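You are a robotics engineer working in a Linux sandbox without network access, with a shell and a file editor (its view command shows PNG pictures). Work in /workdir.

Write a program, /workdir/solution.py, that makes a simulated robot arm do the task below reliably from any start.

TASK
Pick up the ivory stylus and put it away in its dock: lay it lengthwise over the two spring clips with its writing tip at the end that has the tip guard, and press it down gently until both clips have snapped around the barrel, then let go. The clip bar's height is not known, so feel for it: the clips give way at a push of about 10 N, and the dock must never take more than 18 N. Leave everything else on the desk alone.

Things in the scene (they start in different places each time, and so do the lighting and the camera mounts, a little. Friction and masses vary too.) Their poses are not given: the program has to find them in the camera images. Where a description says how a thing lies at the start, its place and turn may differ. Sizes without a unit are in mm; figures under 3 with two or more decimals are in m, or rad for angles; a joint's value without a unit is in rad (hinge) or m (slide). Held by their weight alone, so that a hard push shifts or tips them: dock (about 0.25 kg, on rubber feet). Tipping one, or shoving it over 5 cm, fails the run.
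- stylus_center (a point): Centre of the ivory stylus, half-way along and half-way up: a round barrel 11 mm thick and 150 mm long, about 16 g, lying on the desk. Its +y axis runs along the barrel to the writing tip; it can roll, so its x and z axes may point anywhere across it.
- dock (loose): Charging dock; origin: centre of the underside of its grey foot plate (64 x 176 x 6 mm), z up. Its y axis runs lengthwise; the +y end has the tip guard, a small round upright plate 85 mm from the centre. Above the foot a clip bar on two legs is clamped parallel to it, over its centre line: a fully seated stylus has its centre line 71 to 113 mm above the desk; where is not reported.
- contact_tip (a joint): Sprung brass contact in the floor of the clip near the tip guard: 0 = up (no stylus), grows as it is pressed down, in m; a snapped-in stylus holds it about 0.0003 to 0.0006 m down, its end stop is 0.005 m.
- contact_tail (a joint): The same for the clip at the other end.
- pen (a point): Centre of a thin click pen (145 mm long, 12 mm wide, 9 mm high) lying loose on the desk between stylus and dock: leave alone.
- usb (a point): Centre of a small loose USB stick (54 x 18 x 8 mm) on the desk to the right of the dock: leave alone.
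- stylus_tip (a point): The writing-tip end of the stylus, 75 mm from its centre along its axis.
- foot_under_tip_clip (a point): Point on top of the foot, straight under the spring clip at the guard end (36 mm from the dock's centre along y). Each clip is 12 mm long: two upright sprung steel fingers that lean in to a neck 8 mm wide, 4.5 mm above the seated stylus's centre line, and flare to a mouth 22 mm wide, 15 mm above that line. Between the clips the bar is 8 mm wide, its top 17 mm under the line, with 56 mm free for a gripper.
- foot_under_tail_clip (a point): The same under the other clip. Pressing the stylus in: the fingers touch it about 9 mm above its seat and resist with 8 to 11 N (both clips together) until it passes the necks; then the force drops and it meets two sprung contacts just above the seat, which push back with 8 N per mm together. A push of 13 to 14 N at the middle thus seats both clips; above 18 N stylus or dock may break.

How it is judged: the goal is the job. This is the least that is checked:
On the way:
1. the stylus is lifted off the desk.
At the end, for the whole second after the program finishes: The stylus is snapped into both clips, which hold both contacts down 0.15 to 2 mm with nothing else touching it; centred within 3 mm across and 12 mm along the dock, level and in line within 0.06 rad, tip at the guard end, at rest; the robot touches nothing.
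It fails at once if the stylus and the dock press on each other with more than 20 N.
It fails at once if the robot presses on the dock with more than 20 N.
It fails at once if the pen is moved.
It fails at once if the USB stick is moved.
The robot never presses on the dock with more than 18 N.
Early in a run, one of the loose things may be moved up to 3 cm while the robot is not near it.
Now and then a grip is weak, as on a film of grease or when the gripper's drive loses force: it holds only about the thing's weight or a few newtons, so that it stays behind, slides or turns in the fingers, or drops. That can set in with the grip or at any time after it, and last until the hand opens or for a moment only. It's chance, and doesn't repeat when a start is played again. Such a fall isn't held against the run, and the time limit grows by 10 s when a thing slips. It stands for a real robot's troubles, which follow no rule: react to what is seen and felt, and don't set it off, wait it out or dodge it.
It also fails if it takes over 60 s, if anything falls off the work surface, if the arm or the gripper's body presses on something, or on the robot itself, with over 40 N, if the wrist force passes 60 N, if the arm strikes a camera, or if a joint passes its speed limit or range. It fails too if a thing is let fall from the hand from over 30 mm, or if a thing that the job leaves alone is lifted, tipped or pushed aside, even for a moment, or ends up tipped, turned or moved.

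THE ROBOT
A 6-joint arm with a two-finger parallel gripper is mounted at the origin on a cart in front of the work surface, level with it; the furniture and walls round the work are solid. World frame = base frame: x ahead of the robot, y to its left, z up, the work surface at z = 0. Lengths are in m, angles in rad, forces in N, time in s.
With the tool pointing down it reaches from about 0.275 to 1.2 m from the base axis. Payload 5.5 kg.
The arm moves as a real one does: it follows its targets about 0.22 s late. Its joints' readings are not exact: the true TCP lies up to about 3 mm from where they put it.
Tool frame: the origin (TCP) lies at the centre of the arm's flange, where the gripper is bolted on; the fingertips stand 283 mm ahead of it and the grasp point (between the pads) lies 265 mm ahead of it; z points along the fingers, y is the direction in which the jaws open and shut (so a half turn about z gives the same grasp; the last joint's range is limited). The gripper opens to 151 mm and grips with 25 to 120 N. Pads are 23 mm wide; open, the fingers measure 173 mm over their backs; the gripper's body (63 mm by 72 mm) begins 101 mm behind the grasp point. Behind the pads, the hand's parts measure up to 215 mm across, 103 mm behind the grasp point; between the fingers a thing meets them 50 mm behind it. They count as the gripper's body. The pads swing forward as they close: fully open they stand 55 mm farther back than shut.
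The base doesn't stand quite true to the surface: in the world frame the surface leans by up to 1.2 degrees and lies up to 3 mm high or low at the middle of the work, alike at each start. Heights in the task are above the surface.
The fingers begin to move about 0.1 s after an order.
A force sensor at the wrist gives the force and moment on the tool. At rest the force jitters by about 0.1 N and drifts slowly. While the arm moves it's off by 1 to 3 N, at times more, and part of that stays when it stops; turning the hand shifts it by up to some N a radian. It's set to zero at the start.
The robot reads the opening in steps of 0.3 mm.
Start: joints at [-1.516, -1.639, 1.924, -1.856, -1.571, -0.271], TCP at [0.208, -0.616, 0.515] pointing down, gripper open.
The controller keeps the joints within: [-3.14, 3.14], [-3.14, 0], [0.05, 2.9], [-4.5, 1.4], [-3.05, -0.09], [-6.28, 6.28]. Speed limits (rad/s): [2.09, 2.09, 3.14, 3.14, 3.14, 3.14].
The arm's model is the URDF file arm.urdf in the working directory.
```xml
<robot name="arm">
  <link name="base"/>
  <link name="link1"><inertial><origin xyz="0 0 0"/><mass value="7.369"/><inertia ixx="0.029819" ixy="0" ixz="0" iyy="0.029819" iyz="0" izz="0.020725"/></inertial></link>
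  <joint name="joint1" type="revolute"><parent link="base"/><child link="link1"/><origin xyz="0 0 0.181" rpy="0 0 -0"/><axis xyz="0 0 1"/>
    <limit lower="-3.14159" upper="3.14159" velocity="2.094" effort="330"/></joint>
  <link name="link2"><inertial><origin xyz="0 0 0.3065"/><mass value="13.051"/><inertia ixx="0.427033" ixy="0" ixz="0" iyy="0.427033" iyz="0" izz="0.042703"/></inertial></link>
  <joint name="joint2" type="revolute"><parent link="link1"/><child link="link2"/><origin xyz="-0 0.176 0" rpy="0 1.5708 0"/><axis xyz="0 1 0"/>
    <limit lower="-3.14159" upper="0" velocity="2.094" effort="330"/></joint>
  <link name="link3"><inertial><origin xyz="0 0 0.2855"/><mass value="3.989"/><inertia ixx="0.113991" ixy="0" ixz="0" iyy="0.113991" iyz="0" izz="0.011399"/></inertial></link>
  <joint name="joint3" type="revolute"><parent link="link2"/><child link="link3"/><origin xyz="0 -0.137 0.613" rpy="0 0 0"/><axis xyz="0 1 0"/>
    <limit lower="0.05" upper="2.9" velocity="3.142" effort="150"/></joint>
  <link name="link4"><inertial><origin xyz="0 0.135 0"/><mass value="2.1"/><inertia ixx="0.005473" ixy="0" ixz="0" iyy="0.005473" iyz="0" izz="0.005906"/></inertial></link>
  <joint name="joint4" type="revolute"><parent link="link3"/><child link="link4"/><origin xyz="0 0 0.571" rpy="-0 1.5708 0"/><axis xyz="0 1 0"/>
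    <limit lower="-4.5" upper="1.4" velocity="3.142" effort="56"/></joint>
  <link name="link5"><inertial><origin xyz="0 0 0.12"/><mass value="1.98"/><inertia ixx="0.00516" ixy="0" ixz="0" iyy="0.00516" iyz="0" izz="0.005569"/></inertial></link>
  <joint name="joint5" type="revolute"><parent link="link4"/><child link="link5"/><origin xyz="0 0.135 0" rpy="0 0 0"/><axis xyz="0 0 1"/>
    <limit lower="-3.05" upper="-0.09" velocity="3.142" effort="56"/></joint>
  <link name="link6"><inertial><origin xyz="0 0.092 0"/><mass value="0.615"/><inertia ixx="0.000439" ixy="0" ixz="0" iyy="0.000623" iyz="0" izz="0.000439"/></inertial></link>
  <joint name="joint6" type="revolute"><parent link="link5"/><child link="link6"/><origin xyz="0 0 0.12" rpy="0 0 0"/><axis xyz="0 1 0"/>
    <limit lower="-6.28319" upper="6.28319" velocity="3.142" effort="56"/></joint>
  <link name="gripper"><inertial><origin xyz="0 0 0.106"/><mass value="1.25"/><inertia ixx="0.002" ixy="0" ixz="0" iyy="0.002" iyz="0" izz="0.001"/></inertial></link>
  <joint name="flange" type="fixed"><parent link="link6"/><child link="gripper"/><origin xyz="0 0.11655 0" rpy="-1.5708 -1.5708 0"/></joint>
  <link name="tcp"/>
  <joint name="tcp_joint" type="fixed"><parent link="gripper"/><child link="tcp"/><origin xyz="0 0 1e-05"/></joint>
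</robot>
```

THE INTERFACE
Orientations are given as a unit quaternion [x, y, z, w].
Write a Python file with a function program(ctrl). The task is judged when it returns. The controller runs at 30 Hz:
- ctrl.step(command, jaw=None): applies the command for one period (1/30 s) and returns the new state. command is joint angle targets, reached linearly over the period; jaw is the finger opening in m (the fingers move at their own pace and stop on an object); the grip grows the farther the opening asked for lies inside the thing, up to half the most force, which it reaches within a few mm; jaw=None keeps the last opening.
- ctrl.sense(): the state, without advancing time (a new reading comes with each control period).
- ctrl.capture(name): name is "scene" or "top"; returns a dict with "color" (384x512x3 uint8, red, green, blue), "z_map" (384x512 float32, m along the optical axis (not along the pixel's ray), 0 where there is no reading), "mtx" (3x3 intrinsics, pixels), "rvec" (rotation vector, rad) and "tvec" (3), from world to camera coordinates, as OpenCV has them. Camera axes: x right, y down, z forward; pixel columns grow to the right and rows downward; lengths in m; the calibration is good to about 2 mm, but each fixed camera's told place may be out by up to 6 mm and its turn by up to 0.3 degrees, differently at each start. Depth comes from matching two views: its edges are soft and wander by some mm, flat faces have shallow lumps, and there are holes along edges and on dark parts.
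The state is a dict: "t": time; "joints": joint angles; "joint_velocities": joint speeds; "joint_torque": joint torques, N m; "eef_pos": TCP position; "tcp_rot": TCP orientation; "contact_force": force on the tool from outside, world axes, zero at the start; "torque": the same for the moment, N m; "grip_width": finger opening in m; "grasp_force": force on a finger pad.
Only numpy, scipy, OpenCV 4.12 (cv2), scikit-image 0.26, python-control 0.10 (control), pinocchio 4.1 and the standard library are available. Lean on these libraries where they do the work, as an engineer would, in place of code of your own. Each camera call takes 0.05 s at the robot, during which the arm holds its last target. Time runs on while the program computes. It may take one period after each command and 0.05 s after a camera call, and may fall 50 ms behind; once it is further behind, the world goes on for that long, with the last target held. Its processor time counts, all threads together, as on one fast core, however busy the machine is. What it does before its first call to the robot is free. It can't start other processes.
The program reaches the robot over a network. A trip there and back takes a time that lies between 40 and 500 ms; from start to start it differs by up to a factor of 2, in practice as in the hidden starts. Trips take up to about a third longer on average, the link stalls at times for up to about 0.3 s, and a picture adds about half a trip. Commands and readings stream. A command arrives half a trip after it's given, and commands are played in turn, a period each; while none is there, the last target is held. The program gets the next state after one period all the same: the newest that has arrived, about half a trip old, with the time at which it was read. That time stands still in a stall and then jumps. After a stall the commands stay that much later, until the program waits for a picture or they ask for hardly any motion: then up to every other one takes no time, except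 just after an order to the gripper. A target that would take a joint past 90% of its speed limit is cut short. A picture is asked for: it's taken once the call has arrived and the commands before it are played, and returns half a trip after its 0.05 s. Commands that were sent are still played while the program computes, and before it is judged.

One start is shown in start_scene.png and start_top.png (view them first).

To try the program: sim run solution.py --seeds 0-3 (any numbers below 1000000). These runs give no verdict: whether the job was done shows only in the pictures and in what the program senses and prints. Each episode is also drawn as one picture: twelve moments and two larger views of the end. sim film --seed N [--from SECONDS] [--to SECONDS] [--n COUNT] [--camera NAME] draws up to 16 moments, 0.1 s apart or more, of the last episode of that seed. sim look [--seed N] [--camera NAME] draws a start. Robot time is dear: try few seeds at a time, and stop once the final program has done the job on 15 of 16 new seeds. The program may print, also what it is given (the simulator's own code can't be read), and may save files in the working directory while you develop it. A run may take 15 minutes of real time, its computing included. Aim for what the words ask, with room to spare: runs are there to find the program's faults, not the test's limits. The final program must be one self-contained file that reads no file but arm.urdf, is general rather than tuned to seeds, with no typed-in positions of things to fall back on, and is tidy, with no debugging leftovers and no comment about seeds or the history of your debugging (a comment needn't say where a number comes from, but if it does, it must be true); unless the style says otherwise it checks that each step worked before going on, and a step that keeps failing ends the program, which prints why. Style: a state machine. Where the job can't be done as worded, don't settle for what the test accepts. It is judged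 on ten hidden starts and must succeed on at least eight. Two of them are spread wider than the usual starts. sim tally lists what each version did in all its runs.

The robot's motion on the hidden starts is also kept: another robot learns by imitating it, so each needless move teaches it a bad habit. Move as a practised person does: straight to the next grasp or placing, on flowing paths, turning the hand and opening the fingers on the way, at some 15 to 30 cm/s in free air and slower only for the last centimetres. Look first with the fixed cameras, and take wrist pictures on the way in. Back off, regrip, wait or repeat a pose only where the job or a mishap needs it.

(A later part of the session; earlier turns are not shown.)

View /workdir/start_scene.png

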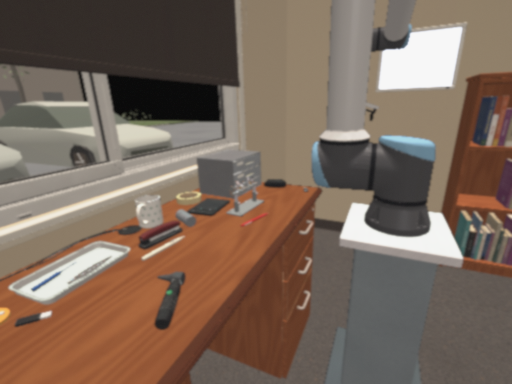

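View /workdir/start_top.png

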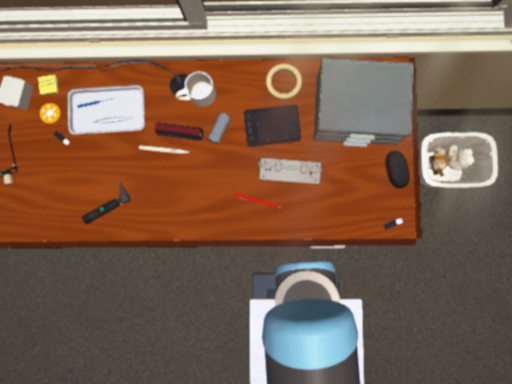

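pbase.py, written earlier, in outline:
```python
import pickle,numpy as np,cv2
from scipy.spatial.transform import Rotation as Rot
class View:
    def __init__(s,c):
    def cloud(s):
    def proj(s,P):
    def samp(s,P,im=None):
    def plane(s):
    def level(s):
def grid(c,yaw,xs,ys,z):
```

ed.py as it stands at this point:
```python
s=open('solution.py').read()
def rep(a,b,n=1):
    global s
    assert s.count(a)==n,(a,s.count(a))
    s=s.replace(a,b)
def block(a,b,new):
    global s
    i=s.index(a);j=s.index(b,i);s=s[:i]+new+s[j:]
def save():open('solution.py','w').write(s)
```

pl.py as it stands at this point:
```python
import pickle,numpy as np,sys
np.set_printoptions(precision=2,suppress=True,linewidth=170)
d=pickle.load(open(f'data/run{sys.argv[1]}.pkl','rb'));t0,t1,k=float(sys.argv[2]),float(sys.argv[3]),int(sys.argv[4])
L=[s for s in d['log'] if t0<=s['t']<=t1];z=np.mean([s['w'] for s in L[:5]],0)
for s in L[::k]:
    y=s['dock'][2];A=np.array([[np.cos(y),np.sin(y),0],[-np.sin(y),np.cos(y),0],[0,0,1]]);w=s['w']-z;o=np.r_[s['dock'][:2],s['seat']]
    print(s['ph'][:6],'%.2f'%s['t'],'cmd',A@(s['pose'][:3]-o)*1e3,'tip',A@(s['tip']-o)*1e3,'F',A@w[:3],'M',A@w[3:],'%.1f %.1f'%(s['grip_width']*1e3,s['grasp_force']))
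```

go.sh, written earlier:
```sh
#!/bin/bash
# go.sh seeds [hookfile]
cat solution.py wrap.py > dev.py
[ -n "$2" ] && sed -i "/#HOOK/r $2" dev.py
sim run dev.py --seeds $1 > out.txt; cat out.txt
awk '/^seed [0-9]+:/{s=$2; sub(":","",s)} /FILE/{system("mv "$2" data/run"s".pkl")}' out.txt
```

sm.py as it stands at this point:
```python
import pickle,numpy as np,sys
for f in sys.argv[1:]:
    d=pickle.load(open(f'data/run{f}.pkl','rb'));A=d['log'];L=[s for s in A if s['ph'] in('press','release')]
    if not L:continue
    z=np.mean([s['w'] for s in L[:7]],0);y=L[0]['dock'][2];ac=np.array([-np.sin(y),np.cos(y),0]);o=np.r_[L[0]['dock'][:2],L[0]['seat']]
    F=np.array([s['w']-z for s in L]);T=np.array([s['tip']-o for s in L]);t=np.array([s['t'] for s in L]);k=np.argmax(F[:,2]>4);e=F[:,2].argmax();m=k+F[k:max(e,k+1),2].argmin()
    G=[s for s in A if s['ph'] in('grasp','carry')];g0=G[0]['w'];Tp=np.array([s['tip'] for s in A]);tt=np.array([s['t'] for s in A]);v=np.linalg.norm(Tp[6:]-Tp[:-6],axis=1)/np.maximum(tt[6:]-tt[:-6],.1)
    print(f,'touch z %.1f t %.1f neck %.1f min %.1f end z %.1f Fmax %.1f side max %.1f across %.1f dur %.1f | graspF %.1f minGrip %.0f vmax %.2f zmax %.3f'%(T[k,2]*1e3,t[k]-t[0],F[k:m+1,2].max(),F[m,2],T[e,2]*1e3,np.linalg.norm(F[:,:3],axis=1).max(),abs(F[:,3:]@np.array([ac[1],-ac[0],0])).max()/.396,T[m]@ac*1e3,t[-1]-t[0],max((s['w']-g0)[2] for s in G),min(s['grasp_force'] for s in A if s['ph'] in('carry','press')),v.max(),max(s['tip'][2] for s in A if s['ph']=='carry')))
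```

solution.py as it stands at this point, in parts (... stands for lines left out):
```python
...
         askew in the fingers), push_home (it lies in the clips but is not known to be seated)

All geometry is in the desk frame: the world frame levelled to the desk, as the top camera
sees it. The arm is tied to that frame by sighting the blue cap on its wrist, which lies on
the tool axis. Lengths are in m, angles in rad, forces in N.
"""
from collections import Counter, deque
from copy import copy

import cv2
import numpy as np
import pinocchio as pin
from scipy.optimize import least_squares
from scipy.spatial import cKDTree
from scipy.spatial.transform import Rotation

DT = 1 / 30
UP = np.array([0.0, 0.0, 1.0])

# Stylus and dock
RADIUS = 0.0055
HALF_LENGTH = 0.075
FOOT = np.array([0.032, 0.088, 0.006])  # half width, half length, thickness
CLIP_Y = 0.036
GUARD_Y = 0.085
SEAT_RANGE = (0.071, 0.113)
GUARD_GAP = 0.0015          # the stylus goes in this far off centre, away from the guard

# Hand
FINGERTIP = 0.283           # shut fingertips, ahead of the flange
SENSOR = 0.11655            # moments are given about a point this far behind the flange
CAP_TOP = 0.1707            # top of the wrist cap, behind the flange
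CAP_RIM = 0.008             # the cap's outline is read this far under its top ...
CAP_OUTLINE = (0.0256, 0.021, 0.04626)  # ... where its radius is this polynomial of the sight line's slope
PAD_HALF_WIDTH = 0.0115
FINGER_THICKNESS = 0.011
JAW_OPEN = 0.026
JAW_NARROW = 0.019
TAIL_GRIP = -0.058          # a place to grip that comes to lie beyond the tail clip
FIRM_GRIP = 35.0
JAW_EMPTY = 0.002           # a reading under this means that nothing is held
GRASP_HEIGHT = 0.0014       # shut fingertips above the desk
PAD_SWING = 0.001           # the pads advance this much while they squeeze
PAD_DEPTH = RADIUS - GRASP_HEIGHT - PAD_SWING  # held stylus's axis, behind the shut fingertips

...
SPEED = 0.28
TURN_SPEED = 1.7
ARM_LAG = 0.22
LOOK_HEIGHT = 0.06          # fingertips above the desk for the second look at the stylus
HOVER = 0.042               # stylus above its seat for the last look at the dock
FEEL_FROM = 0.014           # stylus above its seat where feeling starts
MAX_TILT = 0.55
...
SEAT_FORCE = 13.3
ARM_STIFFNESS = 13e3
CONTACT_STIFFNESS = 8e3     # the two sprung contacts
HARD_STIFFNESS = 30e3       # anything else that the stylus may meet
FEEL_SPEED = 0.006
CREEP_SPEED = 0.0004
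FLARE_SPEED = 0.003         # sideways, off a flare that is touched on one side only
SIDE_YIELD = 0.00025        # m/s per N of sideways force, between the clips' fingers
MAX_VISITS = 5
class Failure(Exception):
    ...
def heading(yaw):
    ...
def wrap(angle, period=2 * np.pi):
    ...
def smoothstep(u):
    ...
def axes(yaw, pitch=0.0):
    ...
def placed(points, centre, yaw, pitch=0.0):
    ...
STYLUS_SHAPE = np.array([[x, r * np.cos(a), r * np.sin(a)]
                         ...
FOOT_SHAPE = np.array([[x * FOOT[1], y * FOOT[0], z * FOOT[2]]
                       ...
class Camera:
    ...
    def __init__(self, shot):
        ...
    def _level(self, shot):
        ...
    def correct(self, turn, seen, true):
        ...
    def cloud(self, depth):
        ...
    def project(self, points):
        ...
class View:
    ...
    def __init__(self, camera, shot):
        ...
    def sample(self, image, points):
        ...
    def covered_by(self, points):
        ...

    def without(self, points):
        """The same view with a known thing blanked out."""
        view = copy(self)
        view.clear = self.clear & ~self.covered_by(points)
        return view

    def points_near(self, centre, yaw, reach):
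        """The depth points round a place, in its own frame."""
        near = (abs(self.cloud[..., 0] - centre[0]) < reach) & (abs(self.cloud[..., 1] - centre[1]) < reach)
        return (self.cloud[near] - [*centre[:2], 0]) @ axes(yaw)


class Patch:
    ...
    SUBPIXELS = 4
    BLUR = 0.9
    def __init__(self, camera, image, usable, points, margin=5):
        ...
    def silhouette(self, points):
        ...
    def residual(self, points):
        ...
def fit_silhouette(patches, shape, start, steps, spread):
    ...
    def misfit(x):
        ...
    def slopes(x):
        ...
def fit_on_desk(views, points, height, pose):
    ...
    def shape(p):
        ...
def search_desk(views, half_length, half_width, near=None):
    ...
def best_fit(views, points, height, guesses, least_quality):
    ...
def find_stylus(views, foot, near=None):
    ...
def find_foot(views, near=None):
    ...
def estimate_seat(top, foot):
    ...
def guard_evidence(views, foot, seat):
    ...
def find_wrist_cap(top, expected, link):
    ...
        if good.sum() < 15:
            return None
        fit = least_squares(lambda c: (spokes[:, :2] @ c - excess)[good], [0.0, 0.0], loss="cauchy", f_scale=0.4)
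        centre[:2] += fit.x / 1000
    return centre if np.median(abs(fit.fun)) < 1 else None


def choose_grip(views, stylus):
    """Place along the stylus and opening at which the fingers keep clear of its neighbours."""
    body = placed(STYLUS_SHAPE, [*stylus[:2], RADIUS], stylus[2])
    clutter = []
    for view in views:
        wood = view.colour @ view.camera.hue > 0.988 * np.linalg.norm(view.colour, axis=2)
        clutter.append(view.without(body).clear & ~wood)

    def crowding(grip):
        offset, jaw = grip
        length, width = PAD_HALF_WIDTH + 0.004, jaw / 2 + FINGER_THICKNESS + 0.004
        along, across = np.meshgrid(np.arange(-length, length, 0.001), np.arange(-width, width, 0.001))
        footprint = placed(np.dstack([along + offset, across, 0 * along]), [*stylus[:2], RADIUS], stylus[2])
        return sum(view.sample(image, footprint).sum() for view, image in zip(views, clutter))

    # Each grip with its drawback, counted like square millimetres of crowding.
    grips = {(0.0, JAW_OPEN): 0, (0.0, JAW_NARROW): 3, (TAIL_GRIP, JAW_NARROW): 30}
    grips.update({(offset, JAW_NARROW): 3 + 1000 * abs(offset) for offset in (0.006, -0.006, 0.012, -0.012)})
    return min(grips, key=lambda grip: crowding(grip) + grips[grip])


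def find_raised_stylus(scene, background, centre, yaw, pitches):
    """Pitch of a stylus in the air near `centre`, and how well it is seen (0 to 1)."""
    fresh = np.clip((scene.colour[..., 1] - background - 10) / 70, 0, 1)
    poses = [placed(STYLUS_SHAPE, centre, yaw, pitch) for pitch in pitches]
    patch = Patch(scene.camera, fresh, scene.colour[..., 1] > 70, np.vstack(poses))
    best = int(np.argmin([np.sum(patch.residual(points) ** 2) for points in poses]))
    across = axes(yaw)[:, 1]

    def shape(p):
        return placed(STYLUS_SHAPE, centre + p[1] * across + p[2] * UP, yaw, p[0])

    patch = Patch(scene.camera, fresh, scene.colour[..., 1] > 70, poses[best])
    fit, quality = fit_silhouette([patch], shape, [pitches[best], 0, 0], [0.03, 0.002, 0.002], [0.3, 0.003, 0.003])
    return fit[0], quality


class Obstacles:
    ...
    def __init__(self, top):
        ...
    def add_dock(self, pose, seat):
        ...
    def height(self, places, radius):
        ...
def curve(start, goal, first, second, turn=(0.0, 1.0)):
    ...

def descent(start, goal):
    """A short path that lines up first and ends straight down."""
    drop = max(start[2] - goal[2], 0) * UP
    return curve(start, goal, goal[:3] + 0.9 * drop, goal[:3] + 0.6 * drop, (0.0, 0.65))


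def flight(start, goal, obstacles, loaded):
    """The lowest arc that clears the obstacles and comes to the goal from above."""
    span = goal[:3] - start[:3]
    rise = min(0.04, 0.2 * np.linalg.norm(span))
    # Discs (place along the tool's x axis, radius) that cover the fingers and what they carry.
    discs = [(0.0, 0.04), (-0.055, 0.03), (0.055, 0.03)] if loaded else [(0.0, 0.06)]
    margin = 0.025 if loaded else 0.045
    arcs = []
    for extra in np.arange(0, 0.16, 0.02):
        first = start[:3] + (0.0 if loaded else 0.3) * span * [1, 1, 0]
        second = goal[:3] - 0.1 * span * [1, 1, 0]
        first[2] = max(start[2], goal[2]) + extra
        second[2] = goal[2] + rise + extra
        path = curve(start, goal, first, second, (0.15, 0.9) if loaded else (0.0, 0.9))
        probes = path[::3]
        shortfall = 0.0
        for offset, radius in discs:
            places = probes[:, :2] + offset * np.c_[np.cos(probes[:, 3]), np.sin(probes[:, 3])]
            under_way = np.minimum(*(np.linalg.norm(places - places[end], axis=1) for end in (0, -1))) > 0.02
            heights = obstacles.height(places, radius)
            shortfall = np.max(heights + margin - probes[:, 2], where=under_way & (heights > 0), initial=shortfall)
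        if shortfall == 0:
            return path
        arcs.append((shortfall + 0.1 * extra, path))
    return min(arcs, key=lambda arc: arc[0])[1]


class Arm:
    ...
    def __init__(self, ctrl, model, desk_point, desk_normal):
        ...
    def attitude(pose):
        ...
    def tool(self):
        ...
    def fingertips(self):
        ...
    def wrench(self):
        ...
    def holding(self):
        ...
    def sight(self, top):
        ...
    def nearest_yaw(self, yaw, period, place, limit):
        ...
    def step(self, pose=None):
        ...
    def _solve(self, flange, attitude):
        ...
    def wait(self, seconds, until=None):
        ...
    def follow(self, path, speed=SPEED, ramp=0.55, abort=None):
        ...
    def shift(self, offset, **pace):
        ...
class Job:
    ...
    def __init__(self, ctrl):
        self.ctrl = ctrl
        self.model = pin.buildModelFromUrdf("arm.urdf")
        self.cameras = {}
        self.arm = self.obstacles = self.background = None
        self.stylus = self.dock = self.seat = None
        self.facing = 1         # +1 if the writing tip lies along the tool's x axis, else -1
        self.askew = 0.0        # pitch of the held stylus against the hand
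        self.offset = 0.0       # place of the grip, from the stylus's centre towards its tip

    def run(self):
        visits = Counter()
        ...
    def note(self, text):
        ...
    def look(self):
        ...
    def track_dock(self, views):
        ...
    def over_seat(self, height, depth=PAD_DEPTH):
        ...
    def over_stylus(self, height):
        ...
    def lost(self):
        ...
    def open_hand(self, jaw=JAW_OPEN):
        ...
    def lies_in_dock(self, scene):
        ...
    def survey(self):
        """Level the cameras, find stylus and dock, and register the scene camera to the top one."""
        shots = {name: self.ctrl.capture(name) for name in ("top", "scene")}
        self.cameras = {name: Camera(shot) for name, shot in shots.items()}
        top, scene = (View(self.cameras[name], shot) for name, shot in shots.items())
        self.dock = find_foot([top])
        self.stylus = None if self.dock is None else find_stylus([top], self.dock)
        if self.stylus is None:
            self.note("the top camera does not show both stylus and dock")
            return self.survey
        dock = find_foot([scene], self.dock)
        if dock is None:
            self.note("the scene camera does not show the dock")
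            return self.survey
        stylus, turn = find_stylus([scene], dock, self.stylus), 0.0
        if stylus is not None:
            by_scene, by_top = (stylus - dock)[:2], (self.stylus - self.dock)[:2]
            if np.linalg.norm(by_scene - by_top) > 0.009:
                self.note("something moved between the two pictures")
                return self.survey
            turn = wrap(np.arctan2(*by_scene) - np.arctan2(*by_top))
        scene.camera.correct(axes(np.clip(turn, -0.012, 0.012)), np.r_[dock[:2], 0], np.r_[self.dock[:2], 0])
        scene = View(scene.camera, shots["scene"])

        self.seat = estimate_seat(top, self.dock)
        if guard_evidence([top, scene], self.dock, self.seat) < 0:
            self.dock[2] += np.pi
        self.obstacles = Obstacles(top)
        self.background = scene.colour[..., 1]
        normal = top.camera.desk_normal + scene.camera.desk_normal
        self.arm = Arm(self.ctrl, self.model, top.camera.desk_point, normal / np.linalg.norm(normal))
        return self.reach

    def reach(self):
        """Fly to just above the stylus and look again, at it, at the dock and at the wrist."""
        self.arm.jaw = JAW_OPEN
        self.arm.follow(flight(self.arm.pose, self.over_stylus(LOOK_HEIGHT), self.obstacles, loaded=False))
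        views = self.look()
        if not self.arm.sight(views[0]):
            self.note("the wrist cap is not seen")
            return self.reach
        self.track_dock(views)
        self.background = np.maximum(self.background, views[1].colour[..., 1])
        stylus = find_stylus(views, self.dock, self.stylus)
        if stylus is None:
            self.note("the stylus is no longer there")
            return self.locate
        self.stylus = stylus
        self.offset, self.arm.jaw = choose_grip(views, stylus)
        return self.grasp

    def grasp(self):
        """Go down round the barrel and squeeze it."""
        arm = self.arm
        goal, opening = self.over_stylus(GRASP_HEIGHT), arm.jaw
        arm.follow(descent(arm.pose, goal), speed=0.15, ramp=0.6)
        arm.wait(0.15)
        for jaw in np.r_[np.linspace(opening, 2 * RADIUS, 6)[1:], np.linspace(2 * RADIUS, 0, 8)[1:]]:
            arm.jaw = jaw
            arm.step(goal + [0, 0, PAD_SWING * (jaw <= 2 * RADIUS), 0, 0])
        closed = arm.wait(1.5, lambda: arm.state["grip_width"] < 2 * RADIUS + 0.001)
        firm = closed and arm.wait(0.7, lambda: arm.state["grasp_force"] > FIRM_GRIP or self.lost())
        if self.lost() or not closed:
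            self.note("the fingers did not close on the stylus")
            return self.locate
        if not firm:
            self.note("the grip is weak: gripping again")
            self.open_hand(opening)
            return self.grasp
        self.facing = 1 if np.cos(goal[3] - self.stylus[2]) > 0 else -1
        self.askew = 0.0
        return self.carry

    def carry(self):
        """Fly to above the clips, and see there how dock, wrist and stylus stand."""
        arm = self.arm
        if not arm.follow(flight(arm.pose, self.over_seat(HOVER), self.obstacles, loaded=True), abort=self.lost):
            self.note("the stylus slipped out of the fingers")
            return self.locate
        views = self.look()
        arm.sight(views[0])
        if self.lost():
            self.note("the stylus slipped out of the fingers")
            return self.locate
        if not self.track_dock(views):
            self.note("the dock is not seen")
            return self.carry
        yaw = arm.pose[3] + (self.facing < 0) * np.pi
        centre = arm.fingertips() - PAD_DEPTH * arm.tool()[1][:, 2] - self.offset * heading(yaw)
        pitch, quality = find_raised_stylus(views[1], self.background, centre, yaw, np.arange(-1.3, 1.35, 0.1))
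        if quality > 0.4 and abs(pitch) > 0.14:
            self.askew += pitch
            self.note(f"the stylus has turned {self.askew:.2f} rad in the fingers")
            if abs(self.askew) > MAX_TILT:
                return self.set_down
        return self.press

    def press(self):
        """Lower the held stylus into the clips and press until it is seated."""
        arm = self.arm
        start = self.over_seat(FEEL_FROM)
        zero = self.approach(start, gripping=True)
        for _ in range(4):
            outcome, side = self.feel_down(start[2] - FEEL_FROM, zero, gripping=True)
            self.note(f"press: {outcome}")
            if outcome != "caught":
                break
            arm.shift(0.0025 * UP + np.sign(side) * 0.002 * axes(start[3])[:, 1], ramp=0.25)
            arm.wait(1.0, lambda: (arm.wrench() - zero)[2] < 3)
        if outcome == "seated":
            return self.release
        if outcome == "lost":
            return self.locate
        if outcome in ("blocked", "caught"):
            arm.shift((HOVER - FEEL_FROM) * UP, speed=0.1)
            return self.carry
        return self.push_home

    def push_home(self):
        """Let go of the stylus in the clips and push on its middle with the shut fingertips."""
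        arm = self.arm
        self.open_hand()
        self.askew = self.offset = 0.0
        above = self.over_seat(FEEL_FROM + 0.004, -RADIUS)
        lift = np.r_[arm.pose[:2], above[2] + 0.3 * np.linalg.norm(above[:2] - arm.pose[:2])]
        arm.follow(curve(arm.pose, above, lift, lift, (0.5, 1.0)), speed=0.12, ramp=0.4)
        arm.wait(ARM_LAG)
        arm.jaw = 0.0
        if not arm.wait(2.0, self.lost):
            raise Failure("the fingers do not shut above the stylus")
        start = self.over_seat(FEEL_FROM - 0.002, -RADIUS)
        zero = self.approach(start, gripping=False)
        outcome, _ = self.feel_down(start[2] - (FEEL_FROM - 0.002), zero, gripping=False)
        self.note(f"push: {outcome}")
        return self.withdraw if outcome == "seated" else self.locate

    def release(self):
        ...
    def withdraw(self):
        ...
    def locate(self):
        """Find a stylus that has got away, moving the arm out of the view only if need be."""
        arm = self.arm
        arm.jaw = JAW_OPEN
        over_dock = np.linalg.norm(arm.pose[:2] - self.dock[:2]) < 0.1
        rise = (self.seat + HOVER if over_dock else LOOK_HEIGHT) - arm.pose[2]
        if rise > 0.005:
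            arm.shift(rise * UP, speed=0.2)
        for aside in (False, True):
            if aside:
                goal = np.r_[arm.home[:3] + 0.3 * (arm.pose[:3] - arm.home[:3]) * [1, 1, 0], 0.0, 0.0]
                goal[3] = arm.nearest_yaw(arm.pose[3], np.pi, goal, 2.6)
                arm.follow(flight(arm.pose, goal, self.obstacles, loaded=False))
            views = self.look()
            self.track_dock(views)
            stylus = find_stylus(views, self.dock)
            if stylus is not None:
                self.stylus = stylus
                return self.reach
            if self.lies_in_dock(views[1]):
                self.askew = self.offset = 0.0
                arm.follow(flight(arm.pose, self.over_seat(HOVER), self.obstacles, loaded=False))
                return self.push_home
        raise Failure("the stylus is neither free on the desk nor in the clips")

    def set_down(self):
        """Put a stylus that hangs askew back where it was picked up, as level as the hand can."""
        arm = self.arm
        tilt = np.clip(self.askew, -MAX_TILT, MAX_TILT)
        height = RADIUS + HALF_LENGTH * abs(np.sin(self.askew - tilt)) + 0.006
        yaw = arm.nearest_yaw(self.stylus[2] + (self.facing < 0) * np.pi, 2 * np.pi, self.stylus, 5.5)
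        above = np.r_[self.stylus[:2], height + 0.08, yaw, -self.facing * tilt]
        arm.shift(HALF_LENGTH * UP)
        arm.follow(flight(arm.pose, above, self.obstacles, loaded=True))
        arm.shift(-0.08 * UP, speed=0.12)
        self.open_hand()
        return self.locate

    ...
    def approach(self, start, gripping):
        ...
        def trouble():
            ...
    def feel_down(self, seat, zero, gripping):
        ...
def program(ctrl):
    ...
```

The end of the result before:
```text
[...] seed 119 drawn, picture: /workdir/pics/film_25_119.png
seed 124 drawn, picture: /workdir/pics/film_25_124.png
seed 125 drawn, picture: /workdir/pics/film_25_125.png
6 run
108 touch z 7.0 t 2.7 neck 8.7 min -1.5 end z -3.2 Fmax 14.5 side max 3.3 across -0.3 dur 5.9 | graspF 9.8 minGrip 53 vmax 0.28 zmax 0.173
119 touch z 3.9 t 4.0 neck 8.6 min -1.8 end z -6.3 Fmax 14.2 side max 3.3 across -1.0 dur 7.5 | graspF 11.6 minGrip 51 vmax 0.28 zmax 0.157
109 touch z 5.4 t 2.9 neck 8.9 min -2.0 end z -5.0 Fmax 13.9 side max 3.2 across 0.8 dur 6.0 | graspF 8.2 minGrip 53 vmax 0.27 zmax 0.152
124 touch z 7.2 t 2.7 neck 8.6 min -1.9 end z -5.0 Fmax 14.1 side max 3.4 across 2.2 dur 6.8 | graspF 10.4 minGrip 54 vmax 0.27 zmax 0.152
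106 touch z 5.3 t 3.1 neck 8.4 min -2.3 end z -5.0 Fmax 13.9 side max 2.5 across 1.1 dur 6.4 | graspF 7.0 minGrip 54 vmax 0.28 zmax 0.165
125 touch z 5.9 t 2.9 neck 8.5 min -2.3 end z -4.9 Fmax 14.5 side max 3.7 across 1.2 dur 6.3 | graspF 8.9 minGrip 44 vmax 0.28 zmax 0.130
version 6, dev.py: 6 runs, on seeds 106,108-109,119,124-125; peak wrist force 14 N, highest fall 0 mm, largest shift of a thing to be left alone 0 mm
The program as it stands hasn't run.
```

```bash
cd /workdir; cat > an6.py <<'E'
import pickle,sys,numpy as np,cv2
from solution import *
np.set_printoptions(precision=2,suppress=True,linewidth=160)
class C:
    def __init__(s,d):s.d=d
    def capture(s,n):return [p for p in s.d['pics'] if p[0]==n][0][2]
    def sense(s):return s.d['pics'][0][3]
for f in sys.argv[1:]:
    d=pickle.load(open(f'data/run{f}.pkl','rb'));j=Job(C(d));j.survey();P=d['pics'];t,s=[View(j.cameras[P[k][0]],P[k][2]) for k in(0,1)]
    print(f,(find_stylus([s],j.dock,j.stylus)-j.stylus)*1e3,'span %.2f'%np.linalg.norm((j.stylus-j.dock)[:2]),'yaw %.2f'%j.stylus[2],j.dock,'normal',j.arm.to_world[:2,2]*1e3,'guard %.2f %.2f'%(guard_evidence([t],j.dock,j.seat),guard_evidence([s],j.dock,j.seat)))
E
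python an6.py 0 1 2 3 103 108 119 109 124 106 125
cat > h2.txt <<'E'
    import os
    mode=open('mode.txt').read().strip(); S=dict(n=0)
    if mode=='drop':      # open the hand once just after lift-off
        def hook(jaw):
            if rec.ph=='carry' and S['n']<12 and (S['n'] or job.arm.pose[2]>.006): S['n']+=1; return .014 if S['n']<10 else jaw
            return jaw
        rec.hook=hook
    if mode=='tail': g['choose_grip']=lambda *a:(TAIL_GRIP,JAW_NARROW)
    if mode.startswith('tilt'):
        _o=job.over_stylus; ang=float(mode[4:])
        def o(h):
            p=_o(h)
            if h<.01 and not S['n']: S['n']=1; p[4]=ang; p[2]+=.0115*abs(np.sin(ang))-.0007; p[:2]+=heading(p[3])[:2]*np.sign(ang)*.003
            return p
        job.over_stylus=o
    if mode.startswith('side'):
        _v=job.over_seat
        def v(h,*a):
            p=_v(h,*a); p[:3]+=float(mode[4:])*axes(job.dock[2])[:,1]; return p
        job.over_seat=v
E
for m in "drop 10" "tail 11" "tilt0.3 12" "side0.0045 13"; do set -- $m; echo $1 > mode.txt; echo "== $1"; ./go.sh $2 h2.txt | grep -v -e FILE -e drawn; python sm.py $2; done; sim tally | tail -2
```

```text
0 [0.16 0.68 7.85] span 0.36 yaw 1.06 [ 0.44 -0.05  1.23] normal [  2.53 -13.15] guard 0.52 0.81
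1 [-0.31  1.25  2.3 ] span 0.33 yaw 6.12 [0.47 0.02 1.88] normal [  0.98 -14.89] guard 0.66 0.58
2 [ 0.04 -0.13 -0.  ] span 0.40 yaw 3.80 [ 0.52 -0.09  1.28] normal [ -0.33 -14.55] guard 0.78 0.74
3 [0.49 2.15 1.36] span 0.37 yaw 0.58 [0.43 0.01 1.63] normal [ 0.54 -8.  ] guard 0.84 0.68
103 [-1.92  4.14  0.7 ] span 0.33 yaw 1.99 [0.51 0.02 1.83] normal [ -1.52 -12.64] guard 0.69 0.76
108 [ 0.07 -1.68  0.61] span 0.19 yaw 4.98 [ 0.49 -0.11  1.47] normal [ 3.7 -8.7] guard 0.74 0.71
119 [ -0.46   2.21 -12.28] span 0.33 yaw 2.44 [ 0.51 -0.08  1.32] normal [  4.2  -13.14] guard 0.60 0.75
109 [-0.11  3.48  1.67] span 0.35 yaw 0.37 [ 0.5  -0.09  1.53] normal [ 0.88 -9.26] guard 0.78 0.54
124 [-0.03  0.17  5.28] span 0.28 yaw 0.64 [ 0.5  -0.02  1.74] normal [ -1.93 -12.93] guard 0.74 0.54
106 [0.18 3.27 5.14] span 0.38 yaw 1.39 [ 0.48 -0.09  1.54] normal [  1.62 -10.03] guard 0.72 0.68
125 [-0.09  1.   -6.53] span 0.52 yaw 3.19 [ 0.44 -0.13  1.35] normal [  1.12 -10.01] guard 0.75 0.78
== drop
seed 10: ran (23.59 s, 0.37 s of it while the program computed)
  peaks (forces smoothed over 0.04 s; joint_speed as a share of its limit): {'wrist_N': 13.76, 'joint_speed': 0.42}
  printed:
      0.0 s  survey
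      0.5 s  reach
            sight True [-2.2  2.5 -1.1] stylus [0.511 0.261 3.85 ] dock [0.441 0.031 1.323] seat 0.0928
      5.3 s  the dock has moved
            grip (0.0, 0.026)
      5.4 s  grasp
      7.0 s  carry
      8.1 s  the stylus slipped out of the fingers
      8.1 s  locate
      8.8 s  reach
            sight True [0.1 0.1 0. ] stylus [0.51  0.264 3.866] dock [0.427 0.041 1.323] seat 0.0928
            grip (0.0, 0.026)
     10.5 s  grasp
     12.1 s  carry
            sight True [-0.1 -0.3 -1.2] stylus [0.51  0.264 3.866] dock [0.427 0.041 1.327] seat 0.0928
            raised -0.008 q0.52
     15.3 s  press
     20.9 s  press: seated
     20.9 s  release
     21.2 s  withdraw
            raised 0.002 q0.80
     22.2 s  the stylus is seated in its dock
1 run
10 touch z 5.8 t 2.7 neck 9.1 min -1.9 end z -4.5 Fmax 14.2 side max 3.2 across 1.1 dur 5.9 | graspF 8.3 minGrip 0 vmax 0.27 zmax 0.146
== tail
seed 11: ran (25.19 s, 0.44 s of it while the program computed)
  peaks (forces smoothed over 0.04 s; joint_speed as a share of its limit): {'wrist_N': 13.27, 'joint_speed': 0.54}
  printed:
      0.0 s  survey
      0.8 s  reach
            sight True [-9.   2.  -2.6] stylus [0.453 0.367 4.578] dock [ 0.425 -0.115  1.242] seat 0.0791
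      5.9 s  grasp
      7.8 s  carry
            sight True [ 1.6 -0.4  0.6] stylus [0.459 0.347 4.58 ] dock [ 0.425 -0.115  1.242] seat 0.0791
            raised -0.010 q0.62
     12.1 s  press
     14.9 s  press: laid
     14.9 s  push_home
     22.7 s  push: seated
     22.7 s  withdraw
            raised 0.012 q0.66
     23.8 s  the stylus is seated in its dock
1 run
11 touch z 39.5 t 0.0 neck 0.2 min -0.2 end z 37.5 Fmax 0.6 side max 0.1 across -1.5 dur 2.8 | graspF 7.7 minGrip 59 vmax 0.28 zmax 0.145
== tilt0.3
seed 12: stopped at 6.72 s: the force at the wrist passed 60 N (6.72 s, 0.29 s of it while the program computed)
  peaks (forces smoothed over 0.04 s; joint_speed as a share of its limit): {'wrist_N': 60.0, 'joint_speed': 0.32}
  printed:
      0.0 s  survey
      0.7 s  reach
            sight True [-1.9  7.1 -4.3] stylus [0.565 0.254 4.611] dock [ 0.424 -0.103  1.399] seat 0.0799
            grip (0.0, 0.019)
      5.5 s  grasp
1 run
== side0.0045
seed 13: ran (20.92 s, 0.33 s of it while the program computed)
  peaks (forces smoothed over 0.04 s; joint_speed as a share of its limit): {'wrist_N': 13.79, 'joint_speed': 0.41}
  printed:
      0.0 s  survey
      0.8 s  reach
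            sight True [3.5 5.2 2.7] stylus [0.442 0.418 2.242] dock [0.448 0.084 1.403] seat 0.0758
      6.0 s  the dock has moved
            grip (0.0, 0.026)
      6.1 s  grasp
      7.9 s  carry
            sight True [ 0.7 -0.3 -0.4] stylus [0.442 0.42  2.237] dock [0.462 0.064 1.403] seat 0.0758
            raised 0.005 q0.62
     10.9 s  press
     17.9 s  press: seated
     17.9 s  release
     18.4 s  withdraw
            raised -0.002 q0.71
     19.5 s  the stylus is seated in its dock
1 run
13 touch z 4.6 t 3.7 neck 9.0 min -2.0 end z -5.8 Fmax 14.2 side max 2.8 across 3.9 dur 7.4 | graspF 6.2 minGrip 54 vmax 0.28 zmax 0.129
version 7, dev.py: 4 runs, on seeds 10-13; peak wrist force 60 N, highest fall 1 mm, largest shift of a thing to be left alone 0 mm
The program as it stands hasn't run.
```

```bash
cd /workdir; python - <<'E'
import pickle,numpy as np
from scipy.spatial.transform import Rotation as R
np.set_printoptions(precision=2,suppress=True,linewidth=160)
for s in pickle.load(open('data/run12.pkl','rb'))['log'][-16::2]:print(s['t'],s['pose'][2:]*[1e3,1,1],s['tip']*1e3,R.from_quat(s['tcp_rot']).as_matrix()[:,2],s['w'],s['grasp_force'])
E
sim film --seed 12 --from 6.3 --to 6.7 --n 2
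```

View /workdir/pics/part_0_12.png

```text
6.15 [43.79 -1.67  0.21] [570.96 260.94  52.45] [-0.   -0.04 -1.  ] [-0.64 -0.87  0.56  0.04 -0.03  0.01] 0.0
6.2167 [41.14 -1.67  0.24] [573.06 260.81  51.08] [-0.01 -0.06 -1.  ] [-0.43  0.22  0.8   0.13 -0.06  0.  ] 0.0
6.2833 [37.59 -1.67  0.28] [575.   260.71  49.48] [-0.01 -0.09 -1.  ] [-0.8   0.29  0.45  0.25 -0.04  0.  ] 0.0
6.35 [31.11 -1.67  0.3 ] [576.75 260.63  47.68] [-0.01 -0.12 -0.99] [ 0.09 -0.07  0.19  0.36 -0.08  0.01] 0.0
6.4167 [22.44 -1.67  0.3 ] [578.32 260.57  45.66] [-0.02 -0.15 -0.99] [-0.02 -0.06 -0.19  0.47 -0.07  0.02] 0.0
6.4833 [15.16 -1.67  0.3 ] [579.76 260.53  43.3 ] [-0.02 -0.19 -0.98] [ 0.35  0.26  0.73  0.58 -0.08  0.  ] 0.0
6.55 [ 9.78 -1.67  0.3 ] [581.19 260.56  40.2 ] [-0.02 -0.22 -0.98] [-0.8   1.05  0.35  0.77 -0.12  0.01] 0.0
6.6167 [ 6.41 -1.67  0.3 ] [582.6  260.73  35.62] [-0.03 -0.24 -0.97] [-0.14  1.38  1.76  0.75  0.03 -0.03] 0.5839040642604232
picture: /workdir/pics/part_1_12.png
```

```text
The path /workdir/pics/part_0_12.png does not exist. Please provide a valid path.
```

View /workdir/pics/part_1_12.png

```bash
cd /workdir; python - <<'E'
import pickle
from pbase import *
d=pickle.load(open(f'data/run12.pkl','rb'));P=d['pics'];c0=np.array([.575,.26,0.]);q=[]
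for k in range(4):
    v=View(P[k][2]);u,w=v.proj(c0).astype(int);q.append(cv2.resize(v.rgb[w-45:w+45,u-45:u+45,::-1].astype('u1'),None,fx=5,fy=5,interpolation=cv2.INTER_CUBIC))
cv2.imwrite('pics/a.png',np.hstack(q));print(d['log'][-1]['pose'])
E
```

View /workdir/pics/a.png

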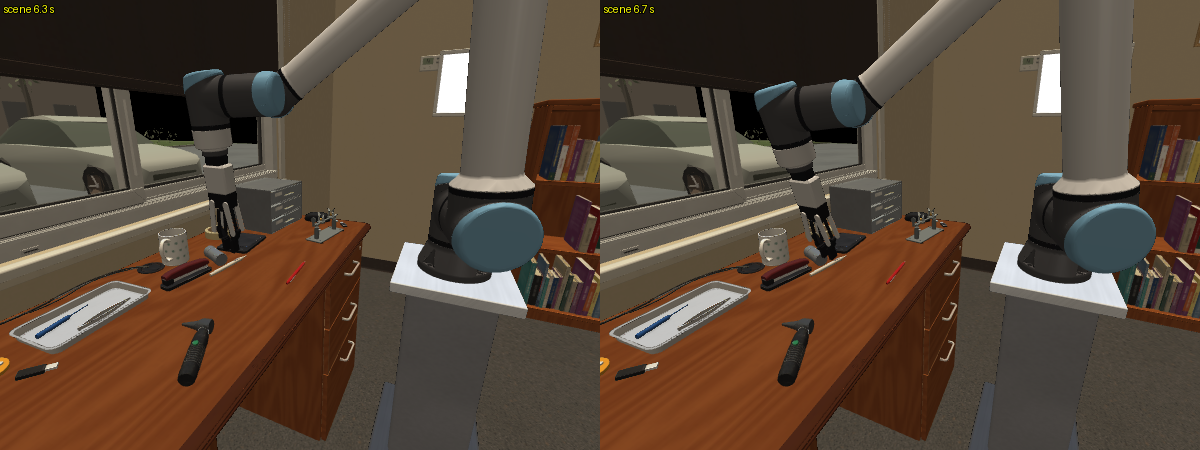

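```text
[ 0.5852  0.2608  0.0054 -1.6748  0.3   ]
```

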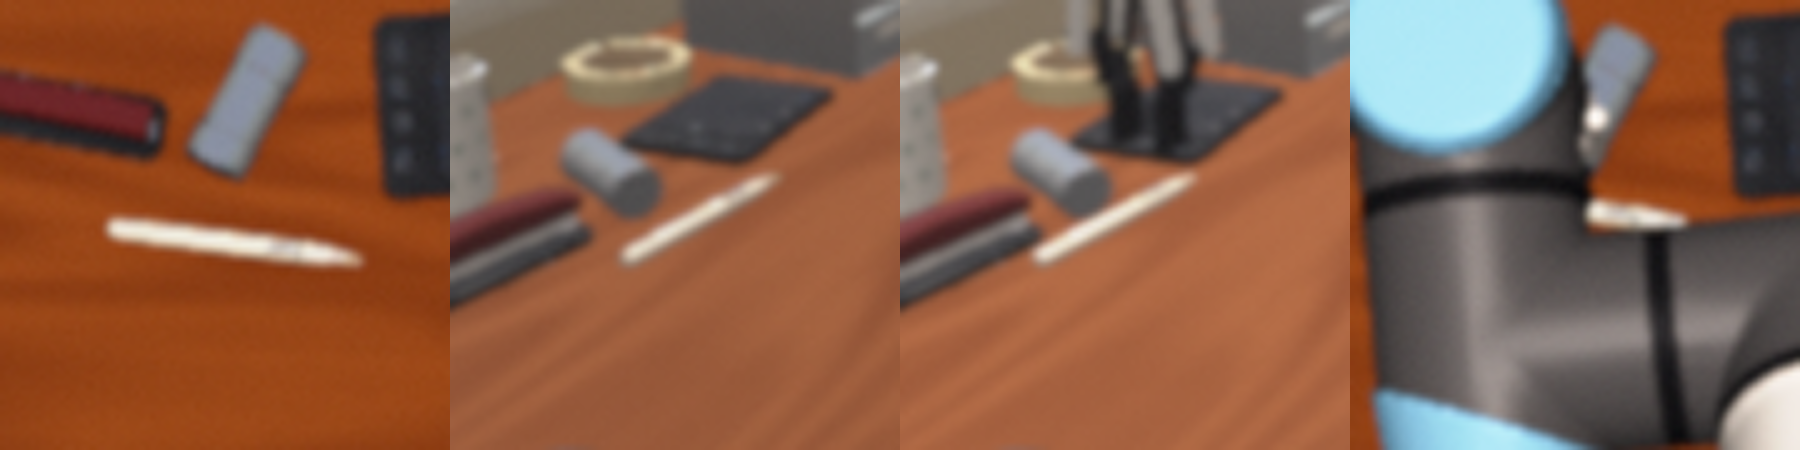

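```bash
cd /workdir; python - <<'E'
from ed import *
block("def choose_grip","def find_raised",'''def choose_grip(views, obstacles, stylus):
    """Place along the stylus and opening at which the fingers keep clear of its neighbours."""
    centre = np.r_[stylus[:2], RADIUS]
    body = placed(STYLUS_SHAPE, centre, stylus[2])
    # Low things show by their colour, tall ones by their height.
    clutter = [view.without(body).clear & (view.colour @ view.camera.hue < 0.988 * np.linalg.norm(view.colour, axis=2))
               for view in views]
    tall = obstacles.points[obstacles.tree.query_ball_point(centre[:2], 0.12)]
    tall = (tall - centre * [1, 1, 0]) @ axes(stylus[2])
    tall_length, tall_width = (np.interp(tall[:, 2] + 0.004, FINGER_OUTLINE[0], size) for size in FINGER_OUTLINE[1:])

    def crowding(grip):
        """About how many square millimetres of other things lie in the fingers' way."""
        offset, jaw = grip
        length, width = FINGER_OUTLINE[1][0] + 0.004, jaw / 2 + FINGER_OUTLINE[2][0] + 0.004
        along, across = np.meshgrid(np.arange(-length, length, 0.001), np.arange(-width, width, 0.001))
        footprint = placed(np.dstack([along + offset, across, 0 * along]), centre, stylus[2])
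        in_way = (abs(tall[:, 0] - offset) < tall_length + 0.007) & (abs(tall[:, 1]) < jaw / 2 + tall_width + 0.007)
        return 15 * in_way.sum() + sum(view.sample(image, footprint).sum() for view, image in zip(views, clutter))

    def drawback(grip):
        offset, jaw = grip
        return 3 * (jaw < JAW_OPEN) + (1000 * abs(offset) if abs(offset) <= MID_GRIP else 20 if offset == TAIL_GRIP else 28)

    offsets = (0.0, MID_GRIP / 2, -MID_GRIP / 2, MID_GRIP, -MID_GRIP, TAIL_GRIP, 0.025, -0.025, 0.04, -0.04)
    grip = min(product(offsets, (JAW_OPEN, JAW_NARROW)), key=lambda grip: crowding(grip) + drawback(grip))
    if crowding(grip) > 200:
        raise Failure("there is no room for the fingers round the stylus")
    return grip


''')
rep("from copy import copy\n","from copy import copy\nfrom itertools import product\n")
rep('''PAD_HALF_WIDTH = 0.0115
FINGER_THICKNESS = 0.011
''','''FINGER_OUTLINE = ((0.028, 0.038, 0.05),    # at these heights over its tip, a finger has
                  (0.0115, 0.0125, 0.021),  # this half width
                  (0.011, 0.022, 0.035))    # and this thickness
''')
rep("TAIL_GRIP = -0.058  ","MID_GRIP = 0.012            # a grip up to this far from the centre comes to lie between the clips\nTAIL_GRIP = -0.058  ")
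rep("# a place to grip that comes","# a grip here comes")
rep("CAP_OUTLINE = (0.0256, 0.021,","CAP_OUTLINE = (0.0256, 0.022,")
rep("goal[:3] + 0.9 * drop, goal[:3] + 0.6 * drop, (0.0, 0.65))","goal[:3] + drop, goal[:3] + 0.7 * drop, (0.0, 0.6))")
# stylus in the air: pivot at the grip
rep('''def find_raised_stylus(scene, background, centre, yaw, pitches):
    """Pitch of a stylus in the air near `centre`, and how well it is seen (0 to 1)."""
''','''def find_raised_stylus(scene, background, pivot, yaw, pitches, offset=0.0):
    """Pitch of a raised stylus whose point at `offset` is near `pivot`, and how well it is seen (0 to 1)."""
    body = STYLUS_SHAPE - [offset, 0, 0]
''')
rep("placed(STYLUS_SHAPE, centre, yaw, pitch) for","placed(body, pivot, yaw, pitch) for")
rep("placed(STYLUS_SHAPE, centre + p[1] * across","placed(body, pivot + p[1] * across")
rep('''        centre = arm.fingertips() - PAD_DEPTH * arm.tool()[1][:, 2] - self.offset * heading(yaw)
        pitch, quality = find_raised_stylus(views[1], self.background, centre, yaw, np.arange(-1.3, 1.35, 0.1))
''','''        pivot = arm.fingertips() - PAD_DEPTH * arm.tool()[1][:, 2]
        pitch, quality = find_raised_stylus(views[1], self.background, pivot, yaw, np.arange(-13, 14) / 10, self.offset)
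''')
rep("quality > 0.4 and abs(pitch) > 0.14","quality > 0.35 and abs(pitch) > 0.12")
# flights know where the stylus sits in the hand
rep('''def flight(start, goal, obstacles, loaded):
    """The lowest arc that clears the obstacles and comes to the goal from above."""
''','''def flight(start, goal, obstacles, load=None):
    """The lowest arc that clears the obstacles and comes to the goal from above.

    `load` is the place of a held stylus's centre along the tool's x axis.
    """
    loaded = load is not None
''')
rep("[(0.0, 0.04), (-0.055, 0.03), (0.055, 0.03)] if","[(0.0, 0.04)] + [(load + x, 0.03) for x in (-0.055, 0.0, 0.055)] if")
import ed
ed.s=ed.s.replace(", loaded=False)",")")
rep('''        if not arm.follow(flight(arm.pose, self.over_seat(HOVER), self.obstacles, loaded=True), abort=self.lost):''','''        path = flight(arm.pose, self.over_seat(HOVER), self.obstacles, -self.facing * self.offset)
        if not arm.follow(path, abort=self.lost):''')
rep("self.obstacles, loaded=True))","self.obstacles, -self.facing * self.offset))")
rep('''        height = RADIUS + HALF_LENGTH * abs(np.sin(self.askew - tilt)) + 0.006
''','''        height = RADIUS + (HALF_LENGTH + abs(self.offset)) * abs(np.sin(self.askew - tilt)) + 0.008
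''')
rep("above = np.r_[self.stylus[:2], height + 0.08, yaw,","above = np.r_[self.over_stylus(height + 0.08)[:3], yaw,")
rep('''        self.arm.follow(flight(self.arm.pose, self.over_stylus(LOOK_HEIGHT), self.obstacles))
''','''        self.offset = 0.0
        height = max(LOOK_HEIGHT, self.obstacles.height(self.stylus[None], 0.055)[0] + 0.02)
        self.arm.follow(flight(self.arm.pose, self.over_stylus(height), self.obstacles))
''')
rep('''        stylus = find_stylus(views, self.dock, self.stylus)
''','''        views[1] = views[1].moved(self.scene_bias)
        stylus = find_stylus(views, self.dock, self.stylus)
''')
rep("choose_grip(views, stylus)\n","choose_grip(views, self.obstacles, stylus)\n")
rep('''    def points_near(self''','''    def moved(self, offset):
        """The same view with everything on the desk seen further along by `offset`."""
        view = copy(self)
        view.camera = copy(self.camera)
        view.camera.pos = self.camera.pos + offset
        return view

    def points_near(self''')
rep('''            turn = wrap(np.arctan2(*by_scene) - np.arctan2(*by_top))
        scene.camera.correct(axes(np.clip(turn, -0.012, 0.012)), ''','''            turn = np.clip(wrap(np.arctan2(*by_scene) - np.arctan2(*by_top)), -0.012, 0.012)
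            self.scene_bias = np.r_[by_top, 0] - axes(turn) @ np.r_[by_scene, 0]
        scene.camera.correct(axes(turn), ''')
rep('''        self.facing = 1  ''','''        self.scene_bias = np.zeros(3)  # what the scene camera, true at the dock, is out by at the stylus
        self.facing = 1  ''')
rep('''        start = self.over_seat(FEEL_FROM)
''','''        if abs(self.offset) > MID_GRIP and self.offset != TAIL_GRIP:  # the fingers are over a clip
            self.approach(self.over_seat(CLIP_TOP + PAD_DEPTH + 0.003), gripping=True)
            arm.wait(ARM_LAG)
            return self.locate if self.lost() else self.push_home
        start = self.over_seat(FEEL_FROM)
''')
rep("GUARD_Y = 0.085\n","CLIP_TOP = 0.015            # above the seated stylus's axis\nGUARD_Y = 0.085\n")
rep('''        lift = np.r_[arm.pose[:2], above[2] + 0.3''','''        lift = np.r_[arm.pose[:2], max(above[2], arm.pose[2]) + 0.3''')
save()
E
python - <<'E'
import pickle,sys,numpy as np,cv2
from solution import *
class C:
    def __init__(s,d):s.d=d
    def capture(s,n):return [p for p in s.d['pics'] if p[0]==n][0][2]
    def sense(s):return s.d['pics'][0][3]
for f in (12,119,108,103,106,109,124,125,10,11,13,0,1,2,3):
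    d=pickle.load(open(f'data/run{f}.pkl','rb'));j=Job(C(d));j.survey();P=d['pics'];V=[View(j.cameras[P[k][0]],P[k][2]) for k in(3,2)];j.note=lambda t:0;j.track_dock(V);V[1]=V[1].moved(j.scene_bias)
    s=find_stylus(V,j.dock,j.stylus);print(f,np.round((s-j.stylus)*1e3,1),choose_grip(V,j.obstacles,s),np.round(j.arm.to_world[:2,2]*1e3,1))
E
python pl.py 13 10.9 18 5 | tail -32
```

```text
12 [20.7  9.1 -2.3] (0.04, 0.026) [ -1.5 -10.9]
119 [-17.1 -15.2  -7.8] (0.012, 0.026) [  4.2 -13.1]
108 [-22.6  -9.7  -0.7] (0.0, 0.026) [ 3.7 -8.7]
103 [-0.1  0.2 -0.1] (0.0, 0.026) [ -1.5 -12.6]
106 [0.  0.  5.9] (0.0, 0.026) [  1.6 -10. ]
109 [-0.1  0.   3.8] (0.0, 0.026) [ 0.9 -9.3]
124 [20.  -5.2  8.1] (0.0, 0.026) [ -1.9 -12.9]
125 [  9.7 -13.   -0.2] (0.0, 0.026) [  1.1 -10. ]
10 [-0.   0.1  8.1] (0.0, 0.026) [  0.5 -15.5]
11 [  5.8 -21.2   1.4] (-0.006, 0.026) [  3.7 -10. ]
13 [-0.   0.  -4.4] (0.0, 0.026) [ -2.1 -12.1]
0 [ 9.5 13.2  5. ] (0.0, 0.026) [  2.5 -13.1]
1 [ -9.3 -18.5   3.3] (0.0, 0.026) [  1.  -14.9]
2 [ 0.   0.  -0.2] (0.0, 0.026) [ -0.3 -14.5]
3 [-19.8   0.8   0.8] (0.0, 0.026) [ 0.5 -8. ]
press 12.82 cmd [-1.5   4.5   8.47] tip [-1.5   4.52  9.74] F [-0.22  0.11  0.03] M [-0.01 -0.01 -0.01] 4.5 58.2
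press 12.97 cmd [-1.5  4.5  8. ] tip [-1.5   4.51  9.28] F [0.04 0.15 0.26] M [-0.02 -0.    0.01] 4.5 58.2
press 13.15 cmd [-1.5   4.5   7.46] tip [-1.5   4.51  8.69] F [-0.27  0.08  0.1 ] M [ 0.   -0.   -0.01] 4.5 58.2
press 13.31 cmd [-1.5   4.5   6.92] tip [-1.5   4.51  8.21] F [-0.04 -0.11  0.4 ] M [ 0. -0.  0.] 4.5 58.2
press 13.48 cmd [-1.5   4.5   6.41] tip [-1.5   4.51  7.66] F [-0.23  0.1   0.21] M [-0.01 -0.01 -0.  ] 4.5 58.2
press 13.65 cmd [-1.5   4.5   5.86] tip [-1.5   4.51  7.12] F [-0.09 -0.1   0.21] M [-0.01  0.   -0.02] 4.5 58.2
press 13.82 cmd [-1.5   4.5   5.35] tip [-1.5   4.51  6.6 ] F [-0.42  0.09  0.1 ] M [-0.   -0.02 -0.02] 4.5 58.2
press 13.98 cmd [-1.5   4.5   4.81] tip [-1.5   4.51  6.06] F [-0.09  0.02  0.18] M [-0.01  0.01  0.  ] 4.5 58.2
press 14.15 cmd [-1.5   4.5   4.33] tip [-1.5   4.42  5.62] F [-0.1  -0.43  0.86] M [-0.19 -0.03 -0.01] 4.5 58.3
press 14.32 cmd [-1.5   4.49  3.99] tip [-1.52  4.22  5.26] F [-0.06 -1.    1.79] M [-0.47 -0.04 -0.01] 4.5 58.4
press 14.48 cmd [-1.5   3.99  3.99] tip [-1.53  4.03  4.91] F [-0.14 -1.9   2.73] M [-0.76 -0.06 -0.04] 4.5 58.5
press 14.65 cmd [-1.5   3.49  3.99] tip [-1.54  3.86  4.64] F [ 0.11 -1.97  3.85] M [-0.72 -0.06 -0.06] 4.5 58.7
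press 14.82 cmd [-1.5   3.43  3.25] tip [-1.54  3.62  4.47] F [ 0.   -0.49  4.41] M [-0.17 -0.05 -0.1 ] 4.5 58.7
press 14.98 cmd [-1.5   3.43  3.08] tip [-1.54  3.37  4.27] F [-0.18  1.53  6.09] M [ 0.57  0.   -0.07] 4.5 58.8
press 15.15 cmd [-1.5   3.49  2.83] tip [-1.55  3.15  3.89] F [-0.2   2.58  8.21] M [ 0.95 -0.01 -0.05] 4.5 59.0
press 15.32 cmd [-1.5   3.58  2.55] tip [-1.55  3.05  3.64] F [-0.11  2.57  8.58] M [ 1.   -0.03 -0.05] 4.5 59.0
press 15.47 cmd [-1.5   3.67  1.95] tip [-1.55  3.04  3.43] F [-0.03  2.33  8.74] M [ 0.96 -0.03 -0.04] 4.5 59.0
press 15.65 cmd [-1.5   3.76  1.66] tip [-1.56  3.08  3.14] F [-0.28  2.51  8.44] M [ 0.87 -0.01 -0.04] 4.5 59.0
press 15.82 cmd [-1.5   3.84  1.26] tip [-1.56  3.16  2.68] F [-0.27  1.75  8.13] M [ 0.69 -0.   -0.04] 4.5 59.0
press 15.98 cmd [-1.5  3.9  0.7] tip [-1.56  3.24  2.29] F [-0.18  1.51  7.4 ] M [ 0.56 -0.02 -0.04] 4.5 58.9
press 16.15 cmd [-1.5   3.94  0.28] tip [-1.55  3.32  1.87] F [-0.03  0.88  7.05] M [ 0.4  -0.01 -0.04] 4.5 58.9
press 16.31 cmd [-1.5   3.96 -0.38] tip [-1.55  3.41  1.37] F [-0.07  0.83  5.7 ] M [ 0.22  0.   -0.05] 4.5 58.8
press 16.48 cmd [-1.5   3.97 -0.97] tip [-1.54  3.49  0.85] F [-0.17  0.34  4.76] M [ 0.08 -0.02 -0.03] 4.5 58.7
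press 16.65 cmd [-1.5   3.97 -1.68] tip [-1.54  3.57  0.23] F [-0.11 -0.41  3.31] M [-0.13  0.01 -0.04] 4.5 58.6
press 16.82 cmd [-1.5   3.97 -2.55] tip [-1.52  3.66 -0.46] F [-0.14 -0.83  2.33] M [-0.27 -0.02 -0.06] 4.5 58.5
press 16.98 cmd [-1.5   3.95 -3.42] tip [-1.51  3.74 -1.21] F [-0.29 -1.4   0.65] M [-0.43 -0.01 -0.06] 4.5 58.4
press 17.15 cmd [-1.5   3.91 -4.39] tip [-1.51  3.82 -2.1 ] F [-0.16 -1.33 -1.01] M [-0.55 -0.02 -0.05] 4.5 58.3
press 17.31 cmd [-1.5   3.87 -5.39] tip [-1.5   3.95 -3.03] F [-0.11 -1.19 -1.97] M [-0.41  0.   -0.03] 4.5 58.2
press 17.48 cmd [-1.5   3.84 -6.36] tip [-1.5   3.78 -3.91] F [ 0.29 -1.77  0.64] M [-0.67 -0.05 -0.06] 4.5 58.4
press 17.65 cmd [-1.5   3.81 -6.55] tip [-1.53  3.52 -4.64] F [0.14 1.21 6.74] M [ 0.41 -0.08 -0.03] 4.5 58.9
press 17.82 cmd [-1.5   3.86 -6.62] tip [-1.55  3.3  -5.34] F [-0.12  2.73 11.03] M [ 0.96 -0.1  -0.03] 4.5 59.2
releas 17.98 cmd [-1.5   3.93 -6.59] tip [-1.57  3.05 -5.62] F [ 0.01  2.53 12.89] M [ 0.93 -0.08  0.03] 4.5 59.3
```

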